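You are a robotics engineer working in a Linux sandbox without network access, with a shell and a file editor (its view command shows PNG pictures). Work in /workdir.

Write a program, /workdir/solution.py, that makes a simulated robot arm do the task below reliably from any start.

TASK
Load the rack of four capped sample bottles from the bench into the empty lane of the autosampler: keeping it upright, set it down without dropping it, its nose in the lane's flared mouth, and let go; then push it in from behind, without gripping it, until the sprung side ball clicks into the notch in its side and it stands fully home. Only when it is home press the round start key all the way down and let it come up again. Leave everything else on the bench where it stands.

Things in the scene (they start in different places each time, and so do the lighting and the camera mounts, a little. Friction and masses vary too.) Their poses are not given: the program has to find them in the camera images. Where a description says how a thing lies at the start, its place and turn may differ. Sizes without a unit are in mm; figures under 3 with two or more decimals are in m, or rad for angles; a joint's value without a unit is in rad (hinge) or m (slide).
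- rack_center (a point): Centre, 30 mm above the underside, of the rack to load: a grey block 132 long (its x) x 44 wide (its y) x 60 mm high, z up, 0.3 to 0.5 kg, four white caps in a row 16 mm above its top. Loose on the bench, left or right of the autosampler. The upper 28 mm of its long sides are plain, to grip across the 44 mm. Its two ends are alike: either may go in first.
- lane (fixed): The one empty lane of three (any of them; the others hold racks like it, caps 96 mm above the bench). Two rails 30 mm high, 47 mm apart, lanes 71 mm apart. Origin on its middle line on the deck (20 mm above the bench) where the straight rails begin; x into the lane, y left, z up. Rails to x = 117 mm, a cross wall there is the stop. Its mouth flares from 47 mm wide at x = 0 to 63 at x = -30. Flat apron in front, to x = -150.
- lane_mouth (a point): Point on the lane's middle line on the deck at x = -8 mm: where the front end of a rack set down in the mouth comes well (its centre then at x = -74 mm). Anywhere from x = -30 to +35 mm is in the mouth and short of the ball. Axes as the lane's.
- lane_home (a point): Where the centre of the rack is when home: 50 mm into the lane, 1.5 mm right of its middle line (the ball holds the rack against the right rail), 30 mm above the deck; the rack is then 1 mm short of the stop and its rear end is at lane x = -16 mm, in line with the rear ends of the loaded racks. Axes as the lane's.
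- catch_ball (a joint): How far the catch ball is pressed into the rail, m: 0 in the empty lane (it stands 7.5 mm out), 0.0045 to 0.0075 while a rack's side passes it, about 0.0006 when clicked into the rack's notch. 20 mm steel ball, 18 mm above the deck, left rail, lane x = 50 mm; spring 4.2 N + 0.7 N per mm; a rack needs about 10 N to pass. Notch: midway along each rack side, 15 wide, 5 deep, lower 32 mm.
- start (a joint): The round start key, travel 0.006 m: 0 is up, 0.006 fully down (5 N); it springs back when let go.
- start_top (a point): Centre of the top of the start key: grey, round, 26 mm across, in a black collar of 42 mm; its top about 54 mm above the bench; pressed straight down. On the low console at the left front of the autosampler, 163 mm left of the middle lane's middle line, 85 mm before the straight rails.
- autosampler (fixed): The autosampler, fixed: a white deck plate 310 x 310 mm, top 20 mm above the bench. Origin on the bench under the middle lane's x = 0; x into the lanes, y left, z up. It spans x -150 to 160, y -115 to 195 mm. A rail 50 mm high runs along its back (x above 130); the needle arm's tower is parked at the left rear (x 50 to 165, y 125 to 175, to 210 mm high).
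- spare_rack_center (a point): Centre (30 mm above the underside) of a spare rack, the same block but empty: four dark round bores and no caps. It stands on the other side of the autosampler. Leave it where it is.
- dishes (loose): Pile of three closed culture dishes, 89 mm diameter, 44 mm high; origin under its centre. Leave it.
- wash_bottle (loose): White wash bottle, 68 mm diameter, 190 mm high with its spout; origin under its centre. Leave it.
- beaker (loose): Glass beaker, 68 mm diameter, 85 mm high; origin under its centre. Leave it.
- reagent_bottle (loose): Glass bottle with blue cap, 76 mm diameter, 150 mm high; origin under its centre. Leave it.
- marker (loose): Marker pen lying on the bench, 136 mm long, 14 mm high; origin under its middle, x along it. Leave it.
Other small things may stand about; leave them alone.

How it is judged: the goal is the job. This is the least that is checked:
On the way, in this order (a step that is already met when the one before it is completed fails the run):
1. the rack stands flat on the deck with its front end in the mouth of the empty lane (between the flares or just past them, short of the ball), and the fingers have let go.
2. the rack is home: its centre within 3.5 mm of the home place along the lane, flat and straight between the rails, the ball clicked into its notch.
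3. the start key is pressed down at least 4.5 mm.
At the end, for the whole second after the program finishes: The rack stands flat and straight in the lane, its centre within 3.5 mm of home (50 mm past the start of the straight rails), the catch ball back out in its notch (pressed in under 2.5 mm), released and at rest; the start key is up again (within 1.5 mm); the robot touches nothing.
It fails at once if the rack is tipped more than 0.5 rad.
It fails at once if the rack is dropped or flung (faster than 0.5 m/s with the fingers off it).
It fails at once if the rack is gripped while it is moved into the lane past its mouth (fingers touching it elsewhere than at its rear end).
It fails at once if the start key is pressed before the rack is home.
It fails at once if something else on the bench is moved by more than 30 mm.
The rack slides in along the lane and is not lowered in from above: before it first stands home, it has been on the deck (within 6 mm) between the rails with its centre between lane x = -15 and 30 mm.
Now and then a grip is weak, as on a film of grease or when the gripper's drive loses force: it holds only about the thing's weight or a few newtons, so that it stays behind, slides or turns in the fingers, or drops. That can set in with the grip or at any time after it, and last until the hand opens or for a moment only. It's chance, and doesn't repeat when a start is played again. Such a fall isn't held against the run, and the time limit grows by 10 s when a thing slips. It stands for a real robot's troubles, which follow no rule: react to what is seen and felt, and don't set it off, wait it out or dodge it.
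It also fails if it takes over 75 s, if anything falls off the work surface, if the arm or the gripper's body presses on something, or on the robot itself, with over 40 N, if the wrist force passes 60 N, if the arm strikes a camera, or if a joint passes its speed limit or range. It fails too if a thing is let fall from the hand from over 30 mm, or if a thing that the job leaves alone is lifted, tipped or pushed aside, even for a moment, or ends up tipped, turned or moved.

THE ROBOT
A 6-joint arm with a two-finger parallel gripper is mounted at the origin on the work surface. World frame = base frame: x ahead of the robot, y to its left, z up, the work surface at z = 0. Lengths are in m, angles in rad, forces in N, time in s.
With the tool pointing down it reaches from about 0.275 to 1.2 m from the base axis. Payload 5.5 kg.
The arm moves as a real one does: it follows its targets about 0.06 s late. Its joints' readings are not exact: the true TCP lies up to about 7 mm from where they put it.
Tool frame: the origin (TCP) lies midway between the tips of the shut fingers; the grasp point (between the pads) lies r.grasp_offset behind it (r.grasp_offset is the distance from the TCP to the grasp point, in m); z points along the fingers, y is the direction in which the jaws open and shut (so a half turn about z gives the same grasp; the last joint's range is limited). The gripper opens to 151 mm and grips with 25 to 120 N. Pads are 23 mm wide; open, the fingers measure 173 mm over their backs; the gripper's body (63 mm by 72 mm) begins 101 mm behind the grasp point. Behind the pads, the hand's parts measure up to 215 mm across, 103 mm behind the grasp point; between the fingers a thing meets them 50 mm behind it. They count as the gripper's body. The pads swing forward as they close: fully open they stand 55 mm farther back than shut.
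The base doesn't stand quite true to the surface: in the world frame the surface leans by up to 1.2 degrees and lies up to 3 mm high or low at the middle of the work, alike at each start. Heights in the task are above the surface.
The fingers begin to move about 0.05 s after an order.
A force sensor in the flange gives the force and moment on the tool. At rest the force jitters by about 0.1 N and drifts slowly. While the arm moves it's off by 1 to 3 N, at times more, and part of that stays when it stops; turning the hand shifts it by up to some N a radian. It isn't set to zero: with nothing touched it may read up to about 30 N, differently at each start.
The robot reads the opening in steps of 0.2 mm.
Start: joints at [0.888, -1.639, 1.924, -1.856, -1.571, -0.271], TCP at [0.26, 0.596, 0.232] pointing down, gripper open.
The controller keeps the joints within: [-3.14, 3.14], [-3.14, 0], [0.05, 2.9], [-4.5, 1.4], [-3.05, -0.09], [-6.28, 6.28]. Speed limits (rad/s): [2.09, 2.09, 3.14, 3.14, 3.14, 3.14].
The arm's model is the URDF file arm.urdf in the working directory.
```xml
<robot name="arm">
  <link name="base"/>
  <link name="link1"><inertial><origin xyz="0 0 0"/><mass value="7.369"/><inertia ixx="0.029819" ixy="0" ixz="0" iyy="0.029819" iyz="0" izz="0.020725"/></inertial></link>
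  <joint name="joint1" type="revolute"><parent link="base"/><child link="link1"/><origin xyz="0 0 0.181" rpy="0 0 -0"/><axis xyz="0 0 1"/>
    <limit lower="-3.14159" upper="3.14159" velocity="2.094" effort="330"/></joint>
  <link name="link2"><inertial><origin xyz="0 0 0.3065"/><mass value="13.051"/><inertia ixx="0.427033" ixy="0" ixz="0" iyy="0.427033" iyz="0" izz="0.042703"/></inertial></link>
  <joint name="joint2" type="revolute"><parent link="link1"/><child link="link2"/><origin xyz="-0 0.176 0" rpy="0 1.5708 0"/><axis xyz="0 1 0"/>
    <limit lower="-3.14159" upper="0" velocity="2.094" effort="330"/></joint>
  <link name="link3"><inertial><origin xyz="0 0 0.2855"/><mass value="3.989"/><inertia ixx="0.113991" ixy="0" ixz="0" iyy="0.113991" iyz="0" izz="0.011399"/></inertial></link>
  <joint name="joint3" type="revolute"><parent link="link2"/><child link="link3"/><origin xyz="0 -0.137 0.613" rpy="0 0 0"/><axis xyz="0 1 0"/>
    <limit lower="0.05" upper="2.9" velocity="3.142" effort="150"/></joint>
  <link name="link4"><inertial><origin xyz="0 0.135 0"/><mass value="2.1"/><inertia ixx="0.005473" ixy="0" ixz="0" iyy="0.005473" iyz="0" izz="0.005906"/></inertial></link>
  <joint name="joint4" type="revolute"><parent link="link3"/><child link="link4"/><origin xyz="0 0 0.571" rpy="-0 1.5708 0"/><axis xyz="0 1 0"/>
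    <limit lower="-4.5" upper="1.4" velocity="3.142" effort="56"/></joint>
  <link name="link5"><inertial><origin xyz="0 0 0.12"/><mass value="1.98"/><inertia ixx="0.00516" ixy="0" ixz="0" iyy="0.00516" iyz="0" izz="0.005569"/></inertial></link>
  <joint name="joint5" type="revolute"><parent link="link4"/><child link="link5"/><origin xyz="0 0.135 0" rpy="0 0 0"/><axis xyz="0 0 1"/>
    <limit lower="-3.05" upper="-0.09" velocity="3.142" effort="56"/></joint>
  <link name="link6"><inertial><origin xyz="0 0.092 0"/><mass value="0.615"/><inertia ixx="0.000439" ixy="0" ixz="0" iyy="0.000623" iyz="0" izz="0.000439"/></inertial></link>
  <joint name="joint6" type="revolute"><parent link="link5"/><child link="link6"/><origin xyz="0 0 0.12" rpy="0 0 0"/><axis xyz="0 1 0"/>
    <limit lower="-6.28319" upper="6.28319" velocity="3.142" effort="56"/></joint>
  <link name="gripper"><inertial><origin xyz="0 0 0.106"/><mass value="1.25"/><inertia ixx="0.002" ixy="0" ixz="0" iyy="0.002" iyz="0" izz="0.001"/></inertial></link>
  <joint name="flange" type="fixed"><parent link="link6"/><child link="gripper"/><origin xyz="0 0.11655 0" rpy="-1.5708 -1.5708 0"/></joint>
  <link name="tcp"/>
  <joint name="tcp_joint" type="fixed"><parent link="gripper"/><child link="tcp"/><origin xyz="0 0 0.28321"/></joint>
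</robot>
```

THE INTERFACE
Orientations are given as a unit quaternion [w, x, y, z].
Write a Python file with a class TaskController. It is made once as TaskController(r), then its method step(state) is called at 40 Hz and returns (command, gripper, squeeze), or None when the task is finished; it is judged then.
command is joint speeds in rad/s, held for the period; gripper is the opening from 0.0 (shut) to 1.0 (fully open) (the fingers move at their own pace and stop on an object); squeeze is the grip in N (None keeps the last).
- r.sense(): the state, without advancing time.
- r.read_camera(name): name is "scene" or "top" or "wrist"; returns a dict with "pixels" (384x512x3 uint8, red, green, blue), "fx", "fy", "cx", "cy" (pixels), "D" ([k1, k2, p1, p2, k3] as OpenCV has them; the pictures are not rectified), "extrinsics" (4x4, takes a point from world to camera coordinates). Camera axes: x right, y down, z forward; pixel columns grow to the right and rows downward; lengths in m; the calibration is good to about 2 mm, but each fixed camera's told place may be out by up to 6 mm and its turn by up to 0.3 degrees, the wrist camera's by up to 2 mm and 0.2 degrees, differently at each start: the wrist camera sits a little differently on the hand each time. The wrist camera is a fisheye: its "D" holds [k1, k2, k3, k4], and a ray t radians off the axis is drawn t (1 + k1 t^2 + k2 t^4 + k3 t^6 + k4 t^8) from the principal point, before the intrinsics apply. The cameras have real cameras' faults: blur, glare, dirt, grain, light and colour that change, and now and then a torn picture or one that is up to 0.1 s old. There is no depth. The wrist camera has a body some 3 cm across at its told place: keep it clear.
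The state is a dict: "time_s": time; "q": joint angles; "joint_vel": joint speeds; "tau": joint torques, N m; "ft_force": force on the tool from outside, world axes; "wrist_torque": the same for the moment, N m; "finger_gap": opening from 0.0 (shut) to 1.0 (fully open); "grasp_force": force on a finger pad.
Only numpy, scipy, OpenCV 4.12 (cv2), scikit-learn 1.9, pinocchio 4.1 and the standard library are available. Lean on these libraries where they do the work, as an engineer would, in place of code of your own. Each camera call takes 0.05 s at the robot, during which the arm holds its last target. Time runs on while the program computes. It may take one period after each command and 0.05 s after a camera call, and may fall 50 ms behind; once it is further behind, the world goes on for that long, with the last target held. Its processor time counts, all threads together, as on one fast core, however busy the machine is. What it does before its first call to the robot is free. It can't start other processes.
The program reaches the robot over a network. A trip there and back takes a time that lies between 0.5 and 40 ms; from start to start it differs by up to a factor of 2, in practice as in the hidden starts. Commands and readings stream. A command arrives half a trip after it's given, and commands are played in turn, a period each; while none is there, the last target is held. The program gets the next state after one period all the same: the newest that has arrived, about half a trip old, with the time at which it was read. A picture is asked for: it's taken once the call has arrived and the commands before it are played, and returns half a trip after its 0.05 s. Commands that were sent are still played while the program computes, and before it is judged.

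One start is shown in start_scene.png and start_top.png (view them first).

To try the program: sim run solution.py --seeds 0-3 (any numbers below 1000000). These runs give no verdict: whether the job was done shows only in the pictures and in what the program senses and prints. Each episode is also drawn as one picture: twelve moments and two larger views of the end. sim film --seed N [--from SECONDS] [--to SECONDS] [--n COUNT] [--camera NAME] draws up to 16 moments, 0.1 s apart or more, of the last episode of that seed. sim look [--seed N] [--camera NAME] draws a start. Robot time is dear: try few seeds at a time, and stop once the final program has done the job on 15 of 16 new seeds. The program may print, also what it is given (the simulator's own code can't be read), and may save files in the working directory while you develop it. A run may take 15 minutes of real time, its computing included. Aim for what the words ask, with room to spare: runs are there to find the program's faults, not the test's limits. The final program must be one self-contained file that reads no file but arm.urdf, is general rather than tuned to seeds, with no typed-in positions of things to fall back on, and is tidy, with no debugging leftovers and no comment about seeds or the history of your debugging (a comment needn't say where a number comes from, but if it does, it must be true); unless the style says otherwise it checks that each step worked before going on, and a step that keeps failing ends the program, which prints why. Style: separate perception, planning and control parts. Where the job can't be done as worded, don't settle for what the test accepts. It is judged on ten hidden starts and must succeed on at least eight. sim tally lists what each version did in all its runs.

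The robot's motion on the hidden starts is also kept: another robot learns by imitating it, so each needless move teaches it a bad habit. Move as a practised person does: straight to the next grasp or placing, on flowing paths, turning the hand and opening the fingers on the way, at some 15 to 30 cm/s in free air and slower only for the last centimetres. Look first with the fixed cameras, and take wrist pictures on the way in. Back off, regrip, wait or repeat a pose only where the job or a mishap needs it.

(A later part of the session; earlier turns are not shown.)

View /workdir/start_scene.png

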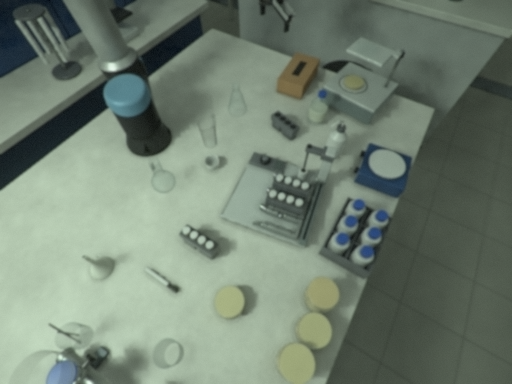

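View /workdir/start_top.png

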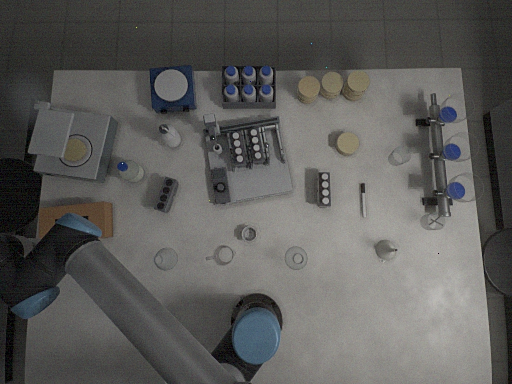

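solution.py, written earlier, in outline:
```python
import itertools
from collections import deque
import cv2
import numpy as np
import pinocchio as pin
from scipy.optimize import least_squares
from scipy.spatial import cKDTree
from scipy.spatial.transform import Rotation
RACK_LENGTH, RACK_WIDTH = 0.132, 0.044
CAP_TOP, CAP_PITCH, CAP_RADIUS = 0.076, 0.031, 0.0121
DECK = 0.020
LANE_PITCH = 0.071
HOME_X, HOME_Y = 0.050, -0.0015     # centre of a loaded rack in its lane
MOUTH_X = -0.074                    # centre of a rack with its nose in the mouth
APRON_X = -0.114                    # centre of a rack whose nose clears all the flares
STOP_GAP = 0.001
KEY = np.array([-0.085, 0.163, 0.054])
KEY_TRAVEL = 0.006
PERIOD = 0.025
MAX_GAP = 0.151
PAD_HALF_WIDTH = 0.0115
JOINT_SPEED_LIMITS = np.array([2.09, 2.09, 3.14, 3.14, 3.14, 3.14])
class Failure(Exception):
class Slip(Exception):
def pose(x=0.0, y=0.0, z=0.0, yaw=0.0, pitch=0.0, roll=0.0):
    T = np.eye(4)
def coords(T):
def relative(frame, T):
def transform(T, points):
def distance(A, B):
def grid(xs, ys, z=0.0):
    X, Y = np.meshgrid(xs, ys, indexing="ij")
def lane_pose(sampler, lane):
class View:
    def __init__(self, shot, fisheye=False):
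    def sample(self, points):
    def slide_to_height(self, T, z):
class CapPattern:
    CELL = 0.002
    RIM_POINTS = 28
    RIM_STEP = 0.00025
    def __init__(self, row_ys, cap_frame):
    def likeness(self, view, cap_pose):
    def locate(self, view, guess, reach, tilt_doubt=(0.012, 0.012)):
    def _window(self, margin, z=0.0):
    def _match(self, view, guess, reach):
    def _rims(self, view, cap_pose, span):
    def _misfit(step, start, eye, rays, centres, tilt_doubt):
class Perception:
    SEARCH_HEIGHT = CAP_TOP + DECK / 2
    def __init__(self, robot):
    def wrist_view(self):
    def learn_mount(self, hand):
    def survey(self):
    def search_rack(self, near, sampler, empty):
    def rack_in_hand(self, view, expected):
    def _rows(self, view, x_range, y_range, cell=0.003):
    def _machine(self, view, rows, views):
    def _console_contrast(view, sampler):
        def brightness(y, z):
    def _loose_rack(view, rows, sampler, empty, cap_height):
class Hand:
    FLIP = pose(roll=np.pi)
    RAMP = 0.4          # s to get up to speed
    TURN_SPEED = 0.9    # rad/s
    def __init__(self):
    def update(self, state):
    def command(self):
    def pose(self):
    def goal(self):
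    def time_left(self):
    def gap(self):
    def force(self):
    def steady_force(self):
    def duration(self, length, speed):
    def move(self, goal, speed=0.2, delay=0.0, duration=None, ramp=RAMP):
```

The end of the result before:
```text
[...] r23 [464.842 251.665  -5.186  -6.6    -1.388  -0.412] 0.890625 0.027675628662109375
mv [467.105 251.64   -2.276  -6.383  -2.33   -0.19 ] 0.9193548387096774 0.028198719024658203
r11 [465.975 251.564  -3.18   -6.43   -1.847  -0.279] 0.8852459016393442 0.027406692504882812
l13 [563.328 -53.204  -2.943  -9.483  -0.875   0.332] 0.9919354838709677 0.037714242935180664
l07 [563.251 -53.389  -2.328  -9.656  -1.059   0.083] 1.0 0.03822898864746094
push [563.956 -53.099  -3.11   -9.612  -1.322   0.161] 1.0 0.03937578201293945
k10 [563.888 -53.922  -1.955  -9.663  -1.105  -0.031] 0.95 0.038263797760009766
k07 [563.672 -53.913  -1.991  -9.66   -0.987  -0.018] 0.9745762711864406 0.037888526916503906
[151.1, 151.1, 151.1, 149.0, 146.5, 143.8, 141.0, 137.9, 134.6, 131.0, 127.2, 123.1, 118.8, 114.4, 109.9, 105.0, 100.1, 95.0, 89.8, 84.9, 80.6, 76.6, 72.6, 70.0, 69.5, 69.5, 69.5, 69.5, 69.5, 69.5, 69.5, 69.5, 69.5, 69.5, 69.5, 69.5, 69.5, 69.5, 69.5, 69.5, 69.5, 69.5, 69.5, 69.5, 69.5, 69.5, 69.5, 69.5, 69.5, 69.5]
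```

```bash
cd /workdir; cat > dev/go.sh <<'E'
cd /workdir; cat solution.py dev/wrap.py $2 > dev/logged.py; sim run dev/logged.py --seeds $1
E
cat > dev/an.py <<'E'
import sys;sys.path.insert(0,'.')
from solution import *;import pickle
np.set_printoptions(precision=1,suppress=True,linewidth=170)
d=pickle.load(open(f'data/run{sys.argv[1]}.pkl','rb'));L=lane_pose(d['sampler'],d['empty']);U=np.array([1e3]*3+[57.3]*3)
log=d['log'];last=None
for i,l in enumerate(log):
    if l['ph']!=last: last=l['ph'];print(i,'%.2f'%l['st']['time_s'],last,coords(relative(L,pose(*l['p'])))*U,'gap %.1f'%(l['st']['finger_gap']*151))
    for f in d['fits']:
        if f[0]==i:
            H=np.linalg.inv(d['shots'][f[1]][2]['extrinsics'])@d['hic']
            print('      fit',f[1],f[2],None if f[4] is None else (coords(relative(L,f[4]))*U),None if f[4] is None or f[2]==8 else coords(relative(H,f[4]))*U,'%.2f %.3f'%f[5:7])
t=np.array([l['st']['time_s'] for l in log]);F=np.array([l['st']['ft_force'] for l in log]);F=(F-F[0])@L[:3,:3]
P=np.array([coords(relative(L,pose(*l['p'])))[:3] for l in log])*1e3
V=np.linalg.norm(np.diff(P,axis=0),axis=1)/np.maximum(np.diff(t),1e-3)
im=np.full((1000,1800,3),255,np.uint8);X=lambda t_:(t_/t[-1]*1750+40)
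def plot(y,y0,sc,c): cv2.polylines(im,[np.c_[X(t[:len(y)]),y0-y*sc].astype(np.int32)],False,c,1,cv2.LINE_AA)
for v in range(-25,30,5): cv2.line(im,(40,300-v*10),(1800,300-v*10),(220,220,220));cv2.putText(im,str(v),(0,305-v*10),0,.5,0)
for s in range(int(t[-1])+1): cv2.line(im,(int(X(s)),0),(int(X(s)),1000),(220,220,220));cv2.putText(im,str(s),(int(X(s)),995),0,.5,0)
for k,c in enumerate([(0,0,255),(0,160,0),(255,0,0)]): plot(F[:,k],300,10,c)
plot(V,970,1,(0,0,0));plot(np.array([l['st']['finger_gap']*151 for l in log]),970,2,(255,0,255));plot(np.array([l['st']['grasp_force'] for l in log]),970,2,(0,160,255));plot(P[:,2],970,2,(255,0,0))
cv2.imwrite('pics/plot.png',im)
if len(sys.argv)>2:
    for i in range(int(sys.argv[2]),min(len(log),int(sys.argv[3]))): print(i,'%.3f'%t[i],P[i],coords(relative(L,pose(*log[i]['tg'])))[:3]*1e3,F[i],'%.1f %.1f'%(log[i]['st']['finger_gap']*151,log[i]['st']['grasp_force']),log[i]['ph'])
E
sh dev/go.sh 1
```

```text
seed 1: stopped at 4.07 s: the arm or the gripper's body pressed on something with over 40 N (arm upper on measuring_jug_near2_c6) (4.07 s)
  peaks (forces smoothed over 0.04 s; joint_speed as a share of its limit): {'wrist_N': 3.98, 'joint_speed': 0.43}
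seed 1 drawn, picture: /workdir/pics/film_11_1.png
1 run
```

```bash
cd /workdir; sim film --seed 1 --from 3.0 --to 4.07 --n 6
```

View /workdir/pics/film_11_1.png

```text
picture: /workdir/pics/part_0_1.png
```

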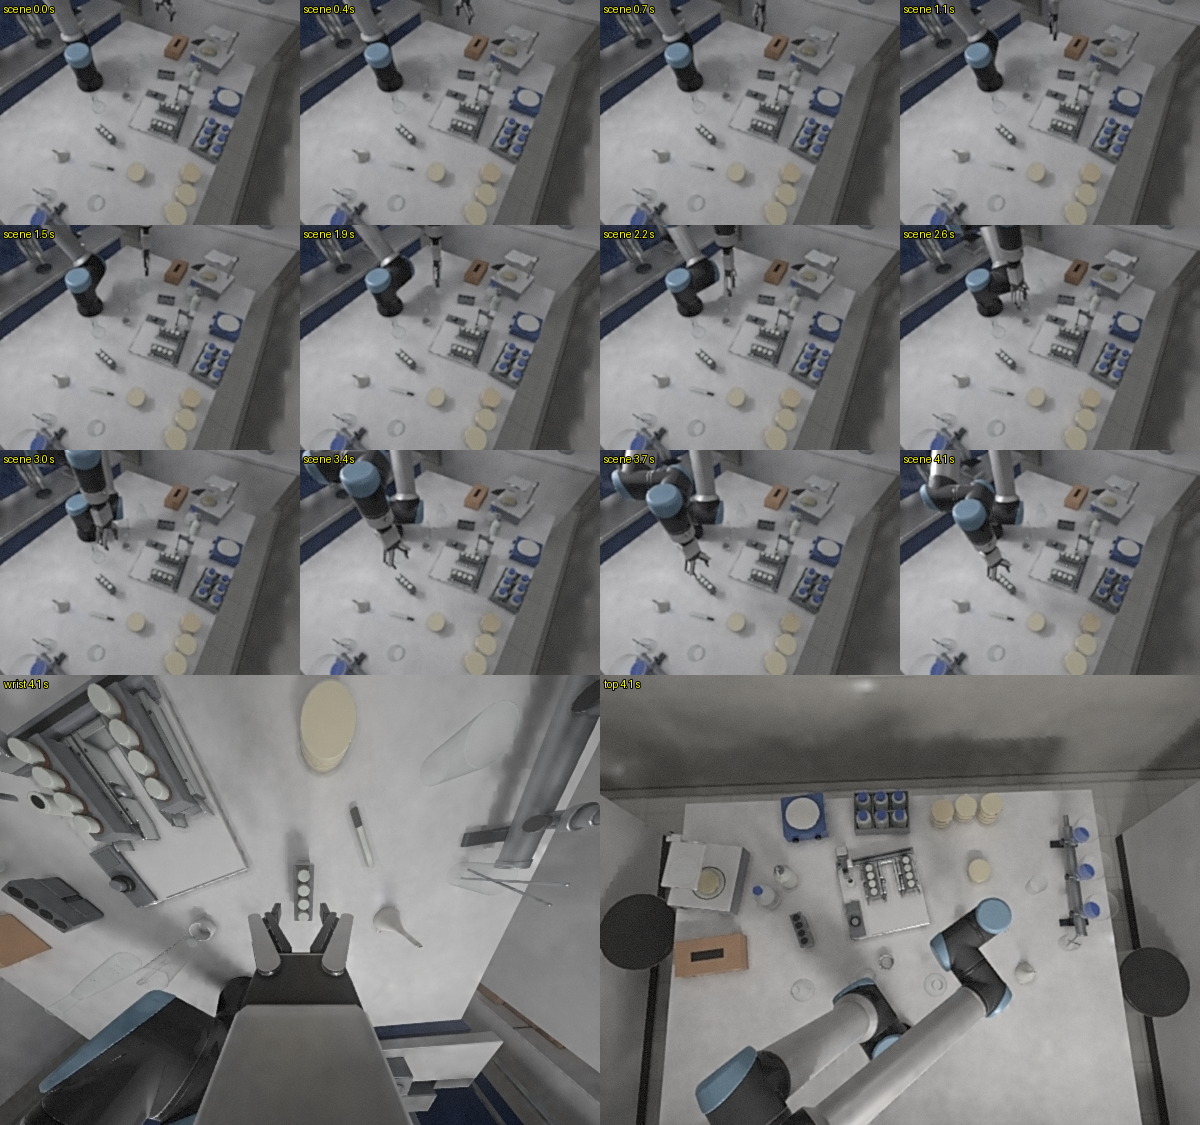

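```bash
cd /workdir; sim tally; cat > dev/v5.py <<'E'
import sys;sys.path.insert(0,'.')
from solution import *;import pickle
out=[]
for n,z in (('top',0.0),('top',.14),('scene',0.),('scene',.14)):
  ims=[]
  for k in range(8):
    d=pickle.load(open(f'data/cap{k}.pkl','rb'));v=View(d[n])
    if n=='top': v.gray=(v.gray+View(d['top2']).gray)/2
    im=v.sample(grid(np.arange(.42,.15,-.0008),np.arange(.2,.0,-.0008),z));lo,hi=np.percentile(im,[2,99.5])
    im=cv2.cvtColor(np.clip((im-lo)/(hi-lo)*255,0,255).astype(np.uint8),8)
    cv2.drawMarker(im,(125,int(.14/.0008)),(0,0,255),0,10);ims.append(im)
  out.append(np.hstack(ims))
cv2.imwrite('pics/o.png',np.vstack(out))
E
python3 dev/v5.py
```

View /workdir/pics/o.png

View /workdir/pics/part_0_1.png

```text
version 1, dev/cap.py: 8 runs, on seeds 0-7; peak wrist force 0 N, highest fall 0 mm, largest shift of a thing to be left alone 0 mm
version 2, dev/survey.py: 2 runs, on seeds 1-2; peak wrist force 2 N, highest fall 0 mm, largest shift of a thing to be left alone 37 mm
version 3, dev/logged.py: 1 runs, on seeds 1; peak wrist force 4 N, highest fall 0 mm, largest shift of a thing to be left alone 34 mm
The program as it stands hasn't run.
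```

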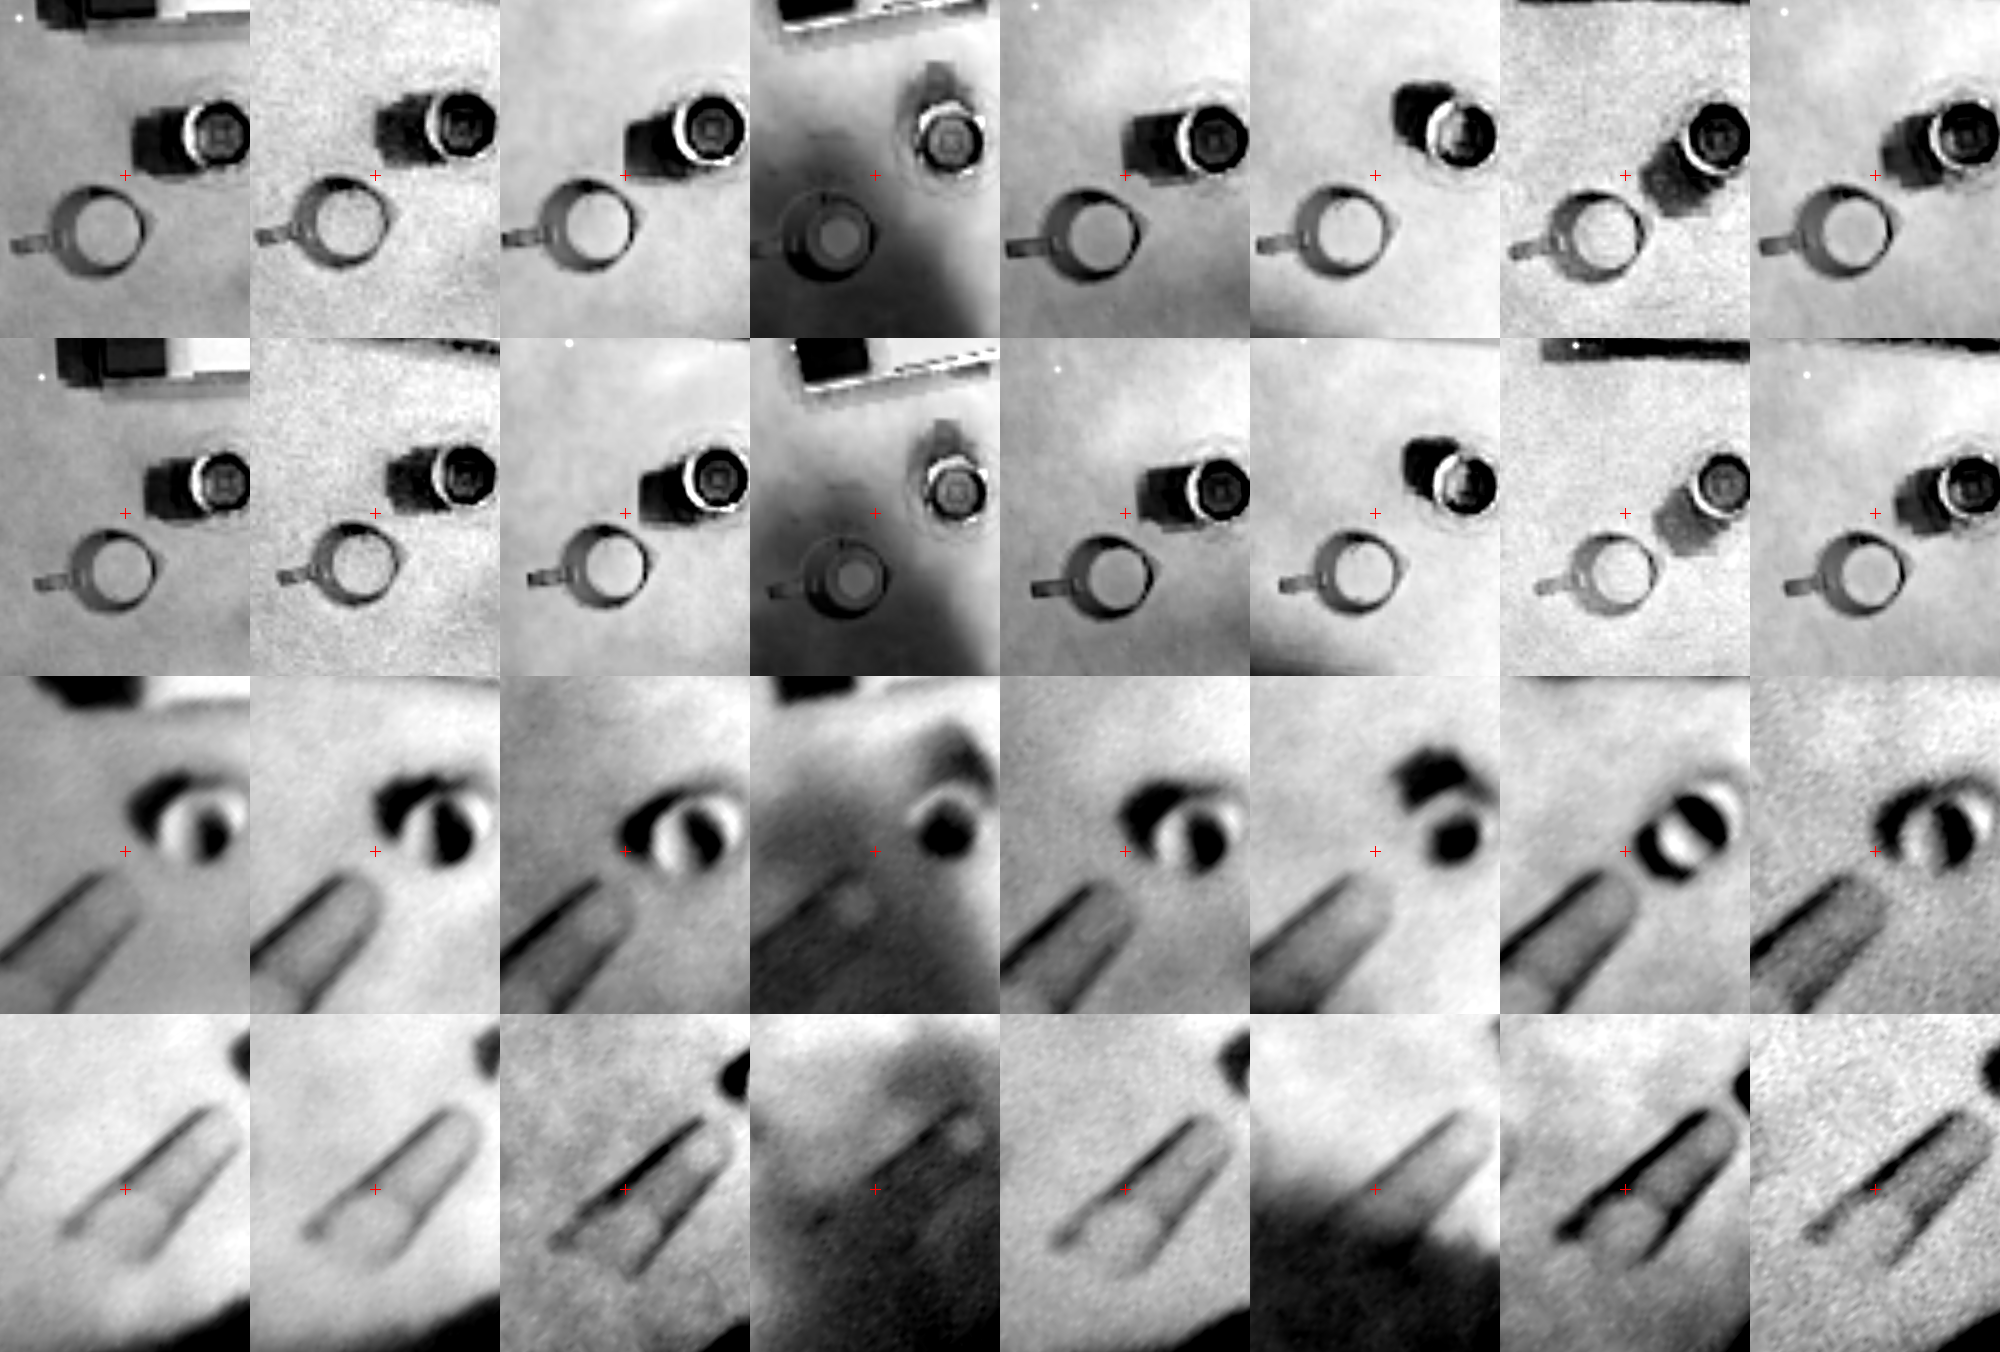

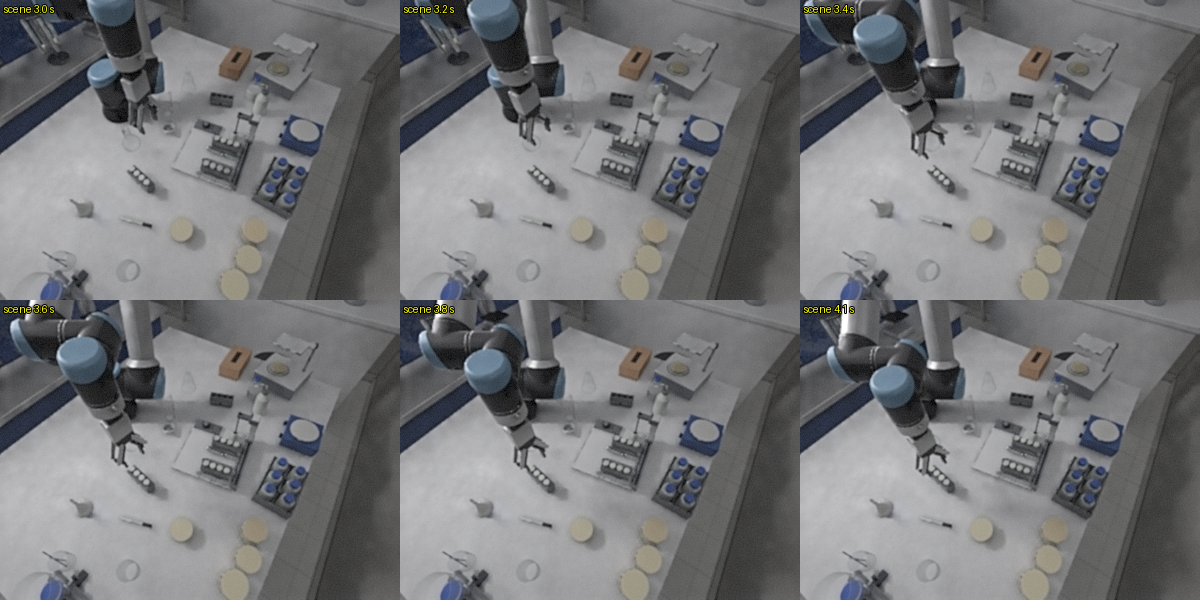

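```bash
cd /workdir; cat solution.py > dev/sh.py; cat >> dev/sh.py <<'E'
import pickle
class TaskController:
    def __init__(s,r): s.r=r;s.h=Hand();s.g=s.run();s.out=[]
    def step(s,st):
        s.h.update(st)
        try: next(s.g)
        except StopIteration: return None
        return s.h.command()
    def run(s):
        h=s.h
        def at(q1): return pose(yaw=q1)@pose(.5,.174,.2,yaw=1.9,pitch=0)
        h.opening=0
        h.move(at(-.55),speed=.3)
        while h.time_left: yield
        for q1 in np.arange(-.55,-.93,-.02):
            h.move(at(q1),duration=.2)
            for _ in range(12): yield
            s.out.append((h.state,{n:s.r.read_camera(n) for n in('wrist','scene')}))
            if q1>-.56 or abs(q1+.75)<.005: s.out[-1][1]['top']=s.r.read_camera('top')
        pickle.dump(s.out,open('data/sh.pkl','wb'))
E
sim run dev/sh.py --seeds 2; sim tally | tail -2
cat > dev/v6.py <<'E'
import sys;sys.path.insert(0,'.')
from solution import *;import pickle
o=pickle.load(open('data/sh.pkl','rb'));ims=[]
for st,d in o:
    v=View(d['wrist'],True);print(st['q'][:3].round(3),st['tau'][0].round(2),v.eye.round(3))
    # vertical plane through the jug, facing the camera
    c=np.array([.235,.112,0]);u=np.cross([0,0,1],v.eye-c);u/=np.linalg.norm(u)
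    G=c+np.arange(.26,-.02,-.0007)[:,None,None]*np.array([0,0,1])+np.arange(-.12,.16,.0007)[None,:,None]*u
    im=v.sample(G);im=np.clip(im/np.percentile(im,99)*255,0,255).astype(np.uint8);cv2.putText(im,'%.2f'%st['q'][0],(5,390),0,.7,0,2);ims.append(im)
ims+=[ims[0]*0]*(20-len(ims))
cv2.imwrite('pics/o.png',np.vstack([np.hstack(ims[i:i+5]) for i in range(0,20,5)]))
cv2.imwrite('pics/o2.png',cv2.resize(np.vstack([np.hstack([o[k][1][n]['pixels'] for n in('wrist','scene','top')]) for k in(0,10)])[...,::-1],None,fx=1.3,fy=1.3))
E
python3 dev/v6.py
```

View /workdir/pics/o.png

View /workdir/pics/o2.png

```text
seed 2: ran (12.07 s)
  peaks (forces smoothed over 0.04 s; joint_speed as a share of its limit): {'wrist_N': 2.11, 'joint_speed': 0.33}
seed 2 drawn, picture: /workdir/pics/film_12_2.png
1 run
version 4, dev/sh.py: 1 runs, on seeds 2; peak wrist force 2 N, highest fall 0 mm, largest shift of a thing to be left alone 24 mm
The program as it stands hasn't run.
[-0.55  -1.843  2.148] 0.5 [ 0.537 -0.015  0.423]
[-0.57  -1.843  2.148] 1.66 [ 0.537 -0.026  0.423]
[-0.59  -1.843  2.148] 1.68 [ 0.536 -0.037  0.423]
[-0.61  -1.843  2.148] 1.65 [ 0.536 -0.047  0.423]
[-0.63  -1.843  2.148] 1.64 [ 0.535 -0.058  0.423]
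[-0.65  -1.843  2.148] 1.63 [ 0.533 -0.069  0.423]
[-0.67  -1.843  2.148] 1.59 [ 0.532 -0.08   0.423]
[-0.69  -1.843  2.148] 1.54 [ 0.53  -0.09   0.423]
[-0.71  -1.843  2.148] 1.58 [ 0.528 -0.101  0.423]
[-0.73  -1.843  2.148] 1.57 [ 0.526 -0.111  0.423]
[-0.75  -1.843  2.148] 1.58 [ 0.524 -0.122  0.423]
[-0.77  -1.843  2.148] 1.55 [ 0.521 -0.132  0.423]
[-0.79  -1.843  2.148] 1.58 [ 0.518 -0.143  0.423]
[-0.81  -1.843  2.148] 1.55 [ 0.515 -0.153  0.423]
[-0.83  -1.843  2.148] 1.51 [ 0.512 -0.163  0.423]
[-0.85  -1.843  2.148] 1.46 [ 0.509 -0.173  0.423]
[-0.87  -1.843  2.148] 1.39 [ 0.505 -0.184  0.423]
[-0.89  -1.843  2.148] 1.41 [ 0.502 -0.194  0.423]
[-0.91  -1.843  2.148] 1.34 [ 0.498 -0.204  0.423]
```

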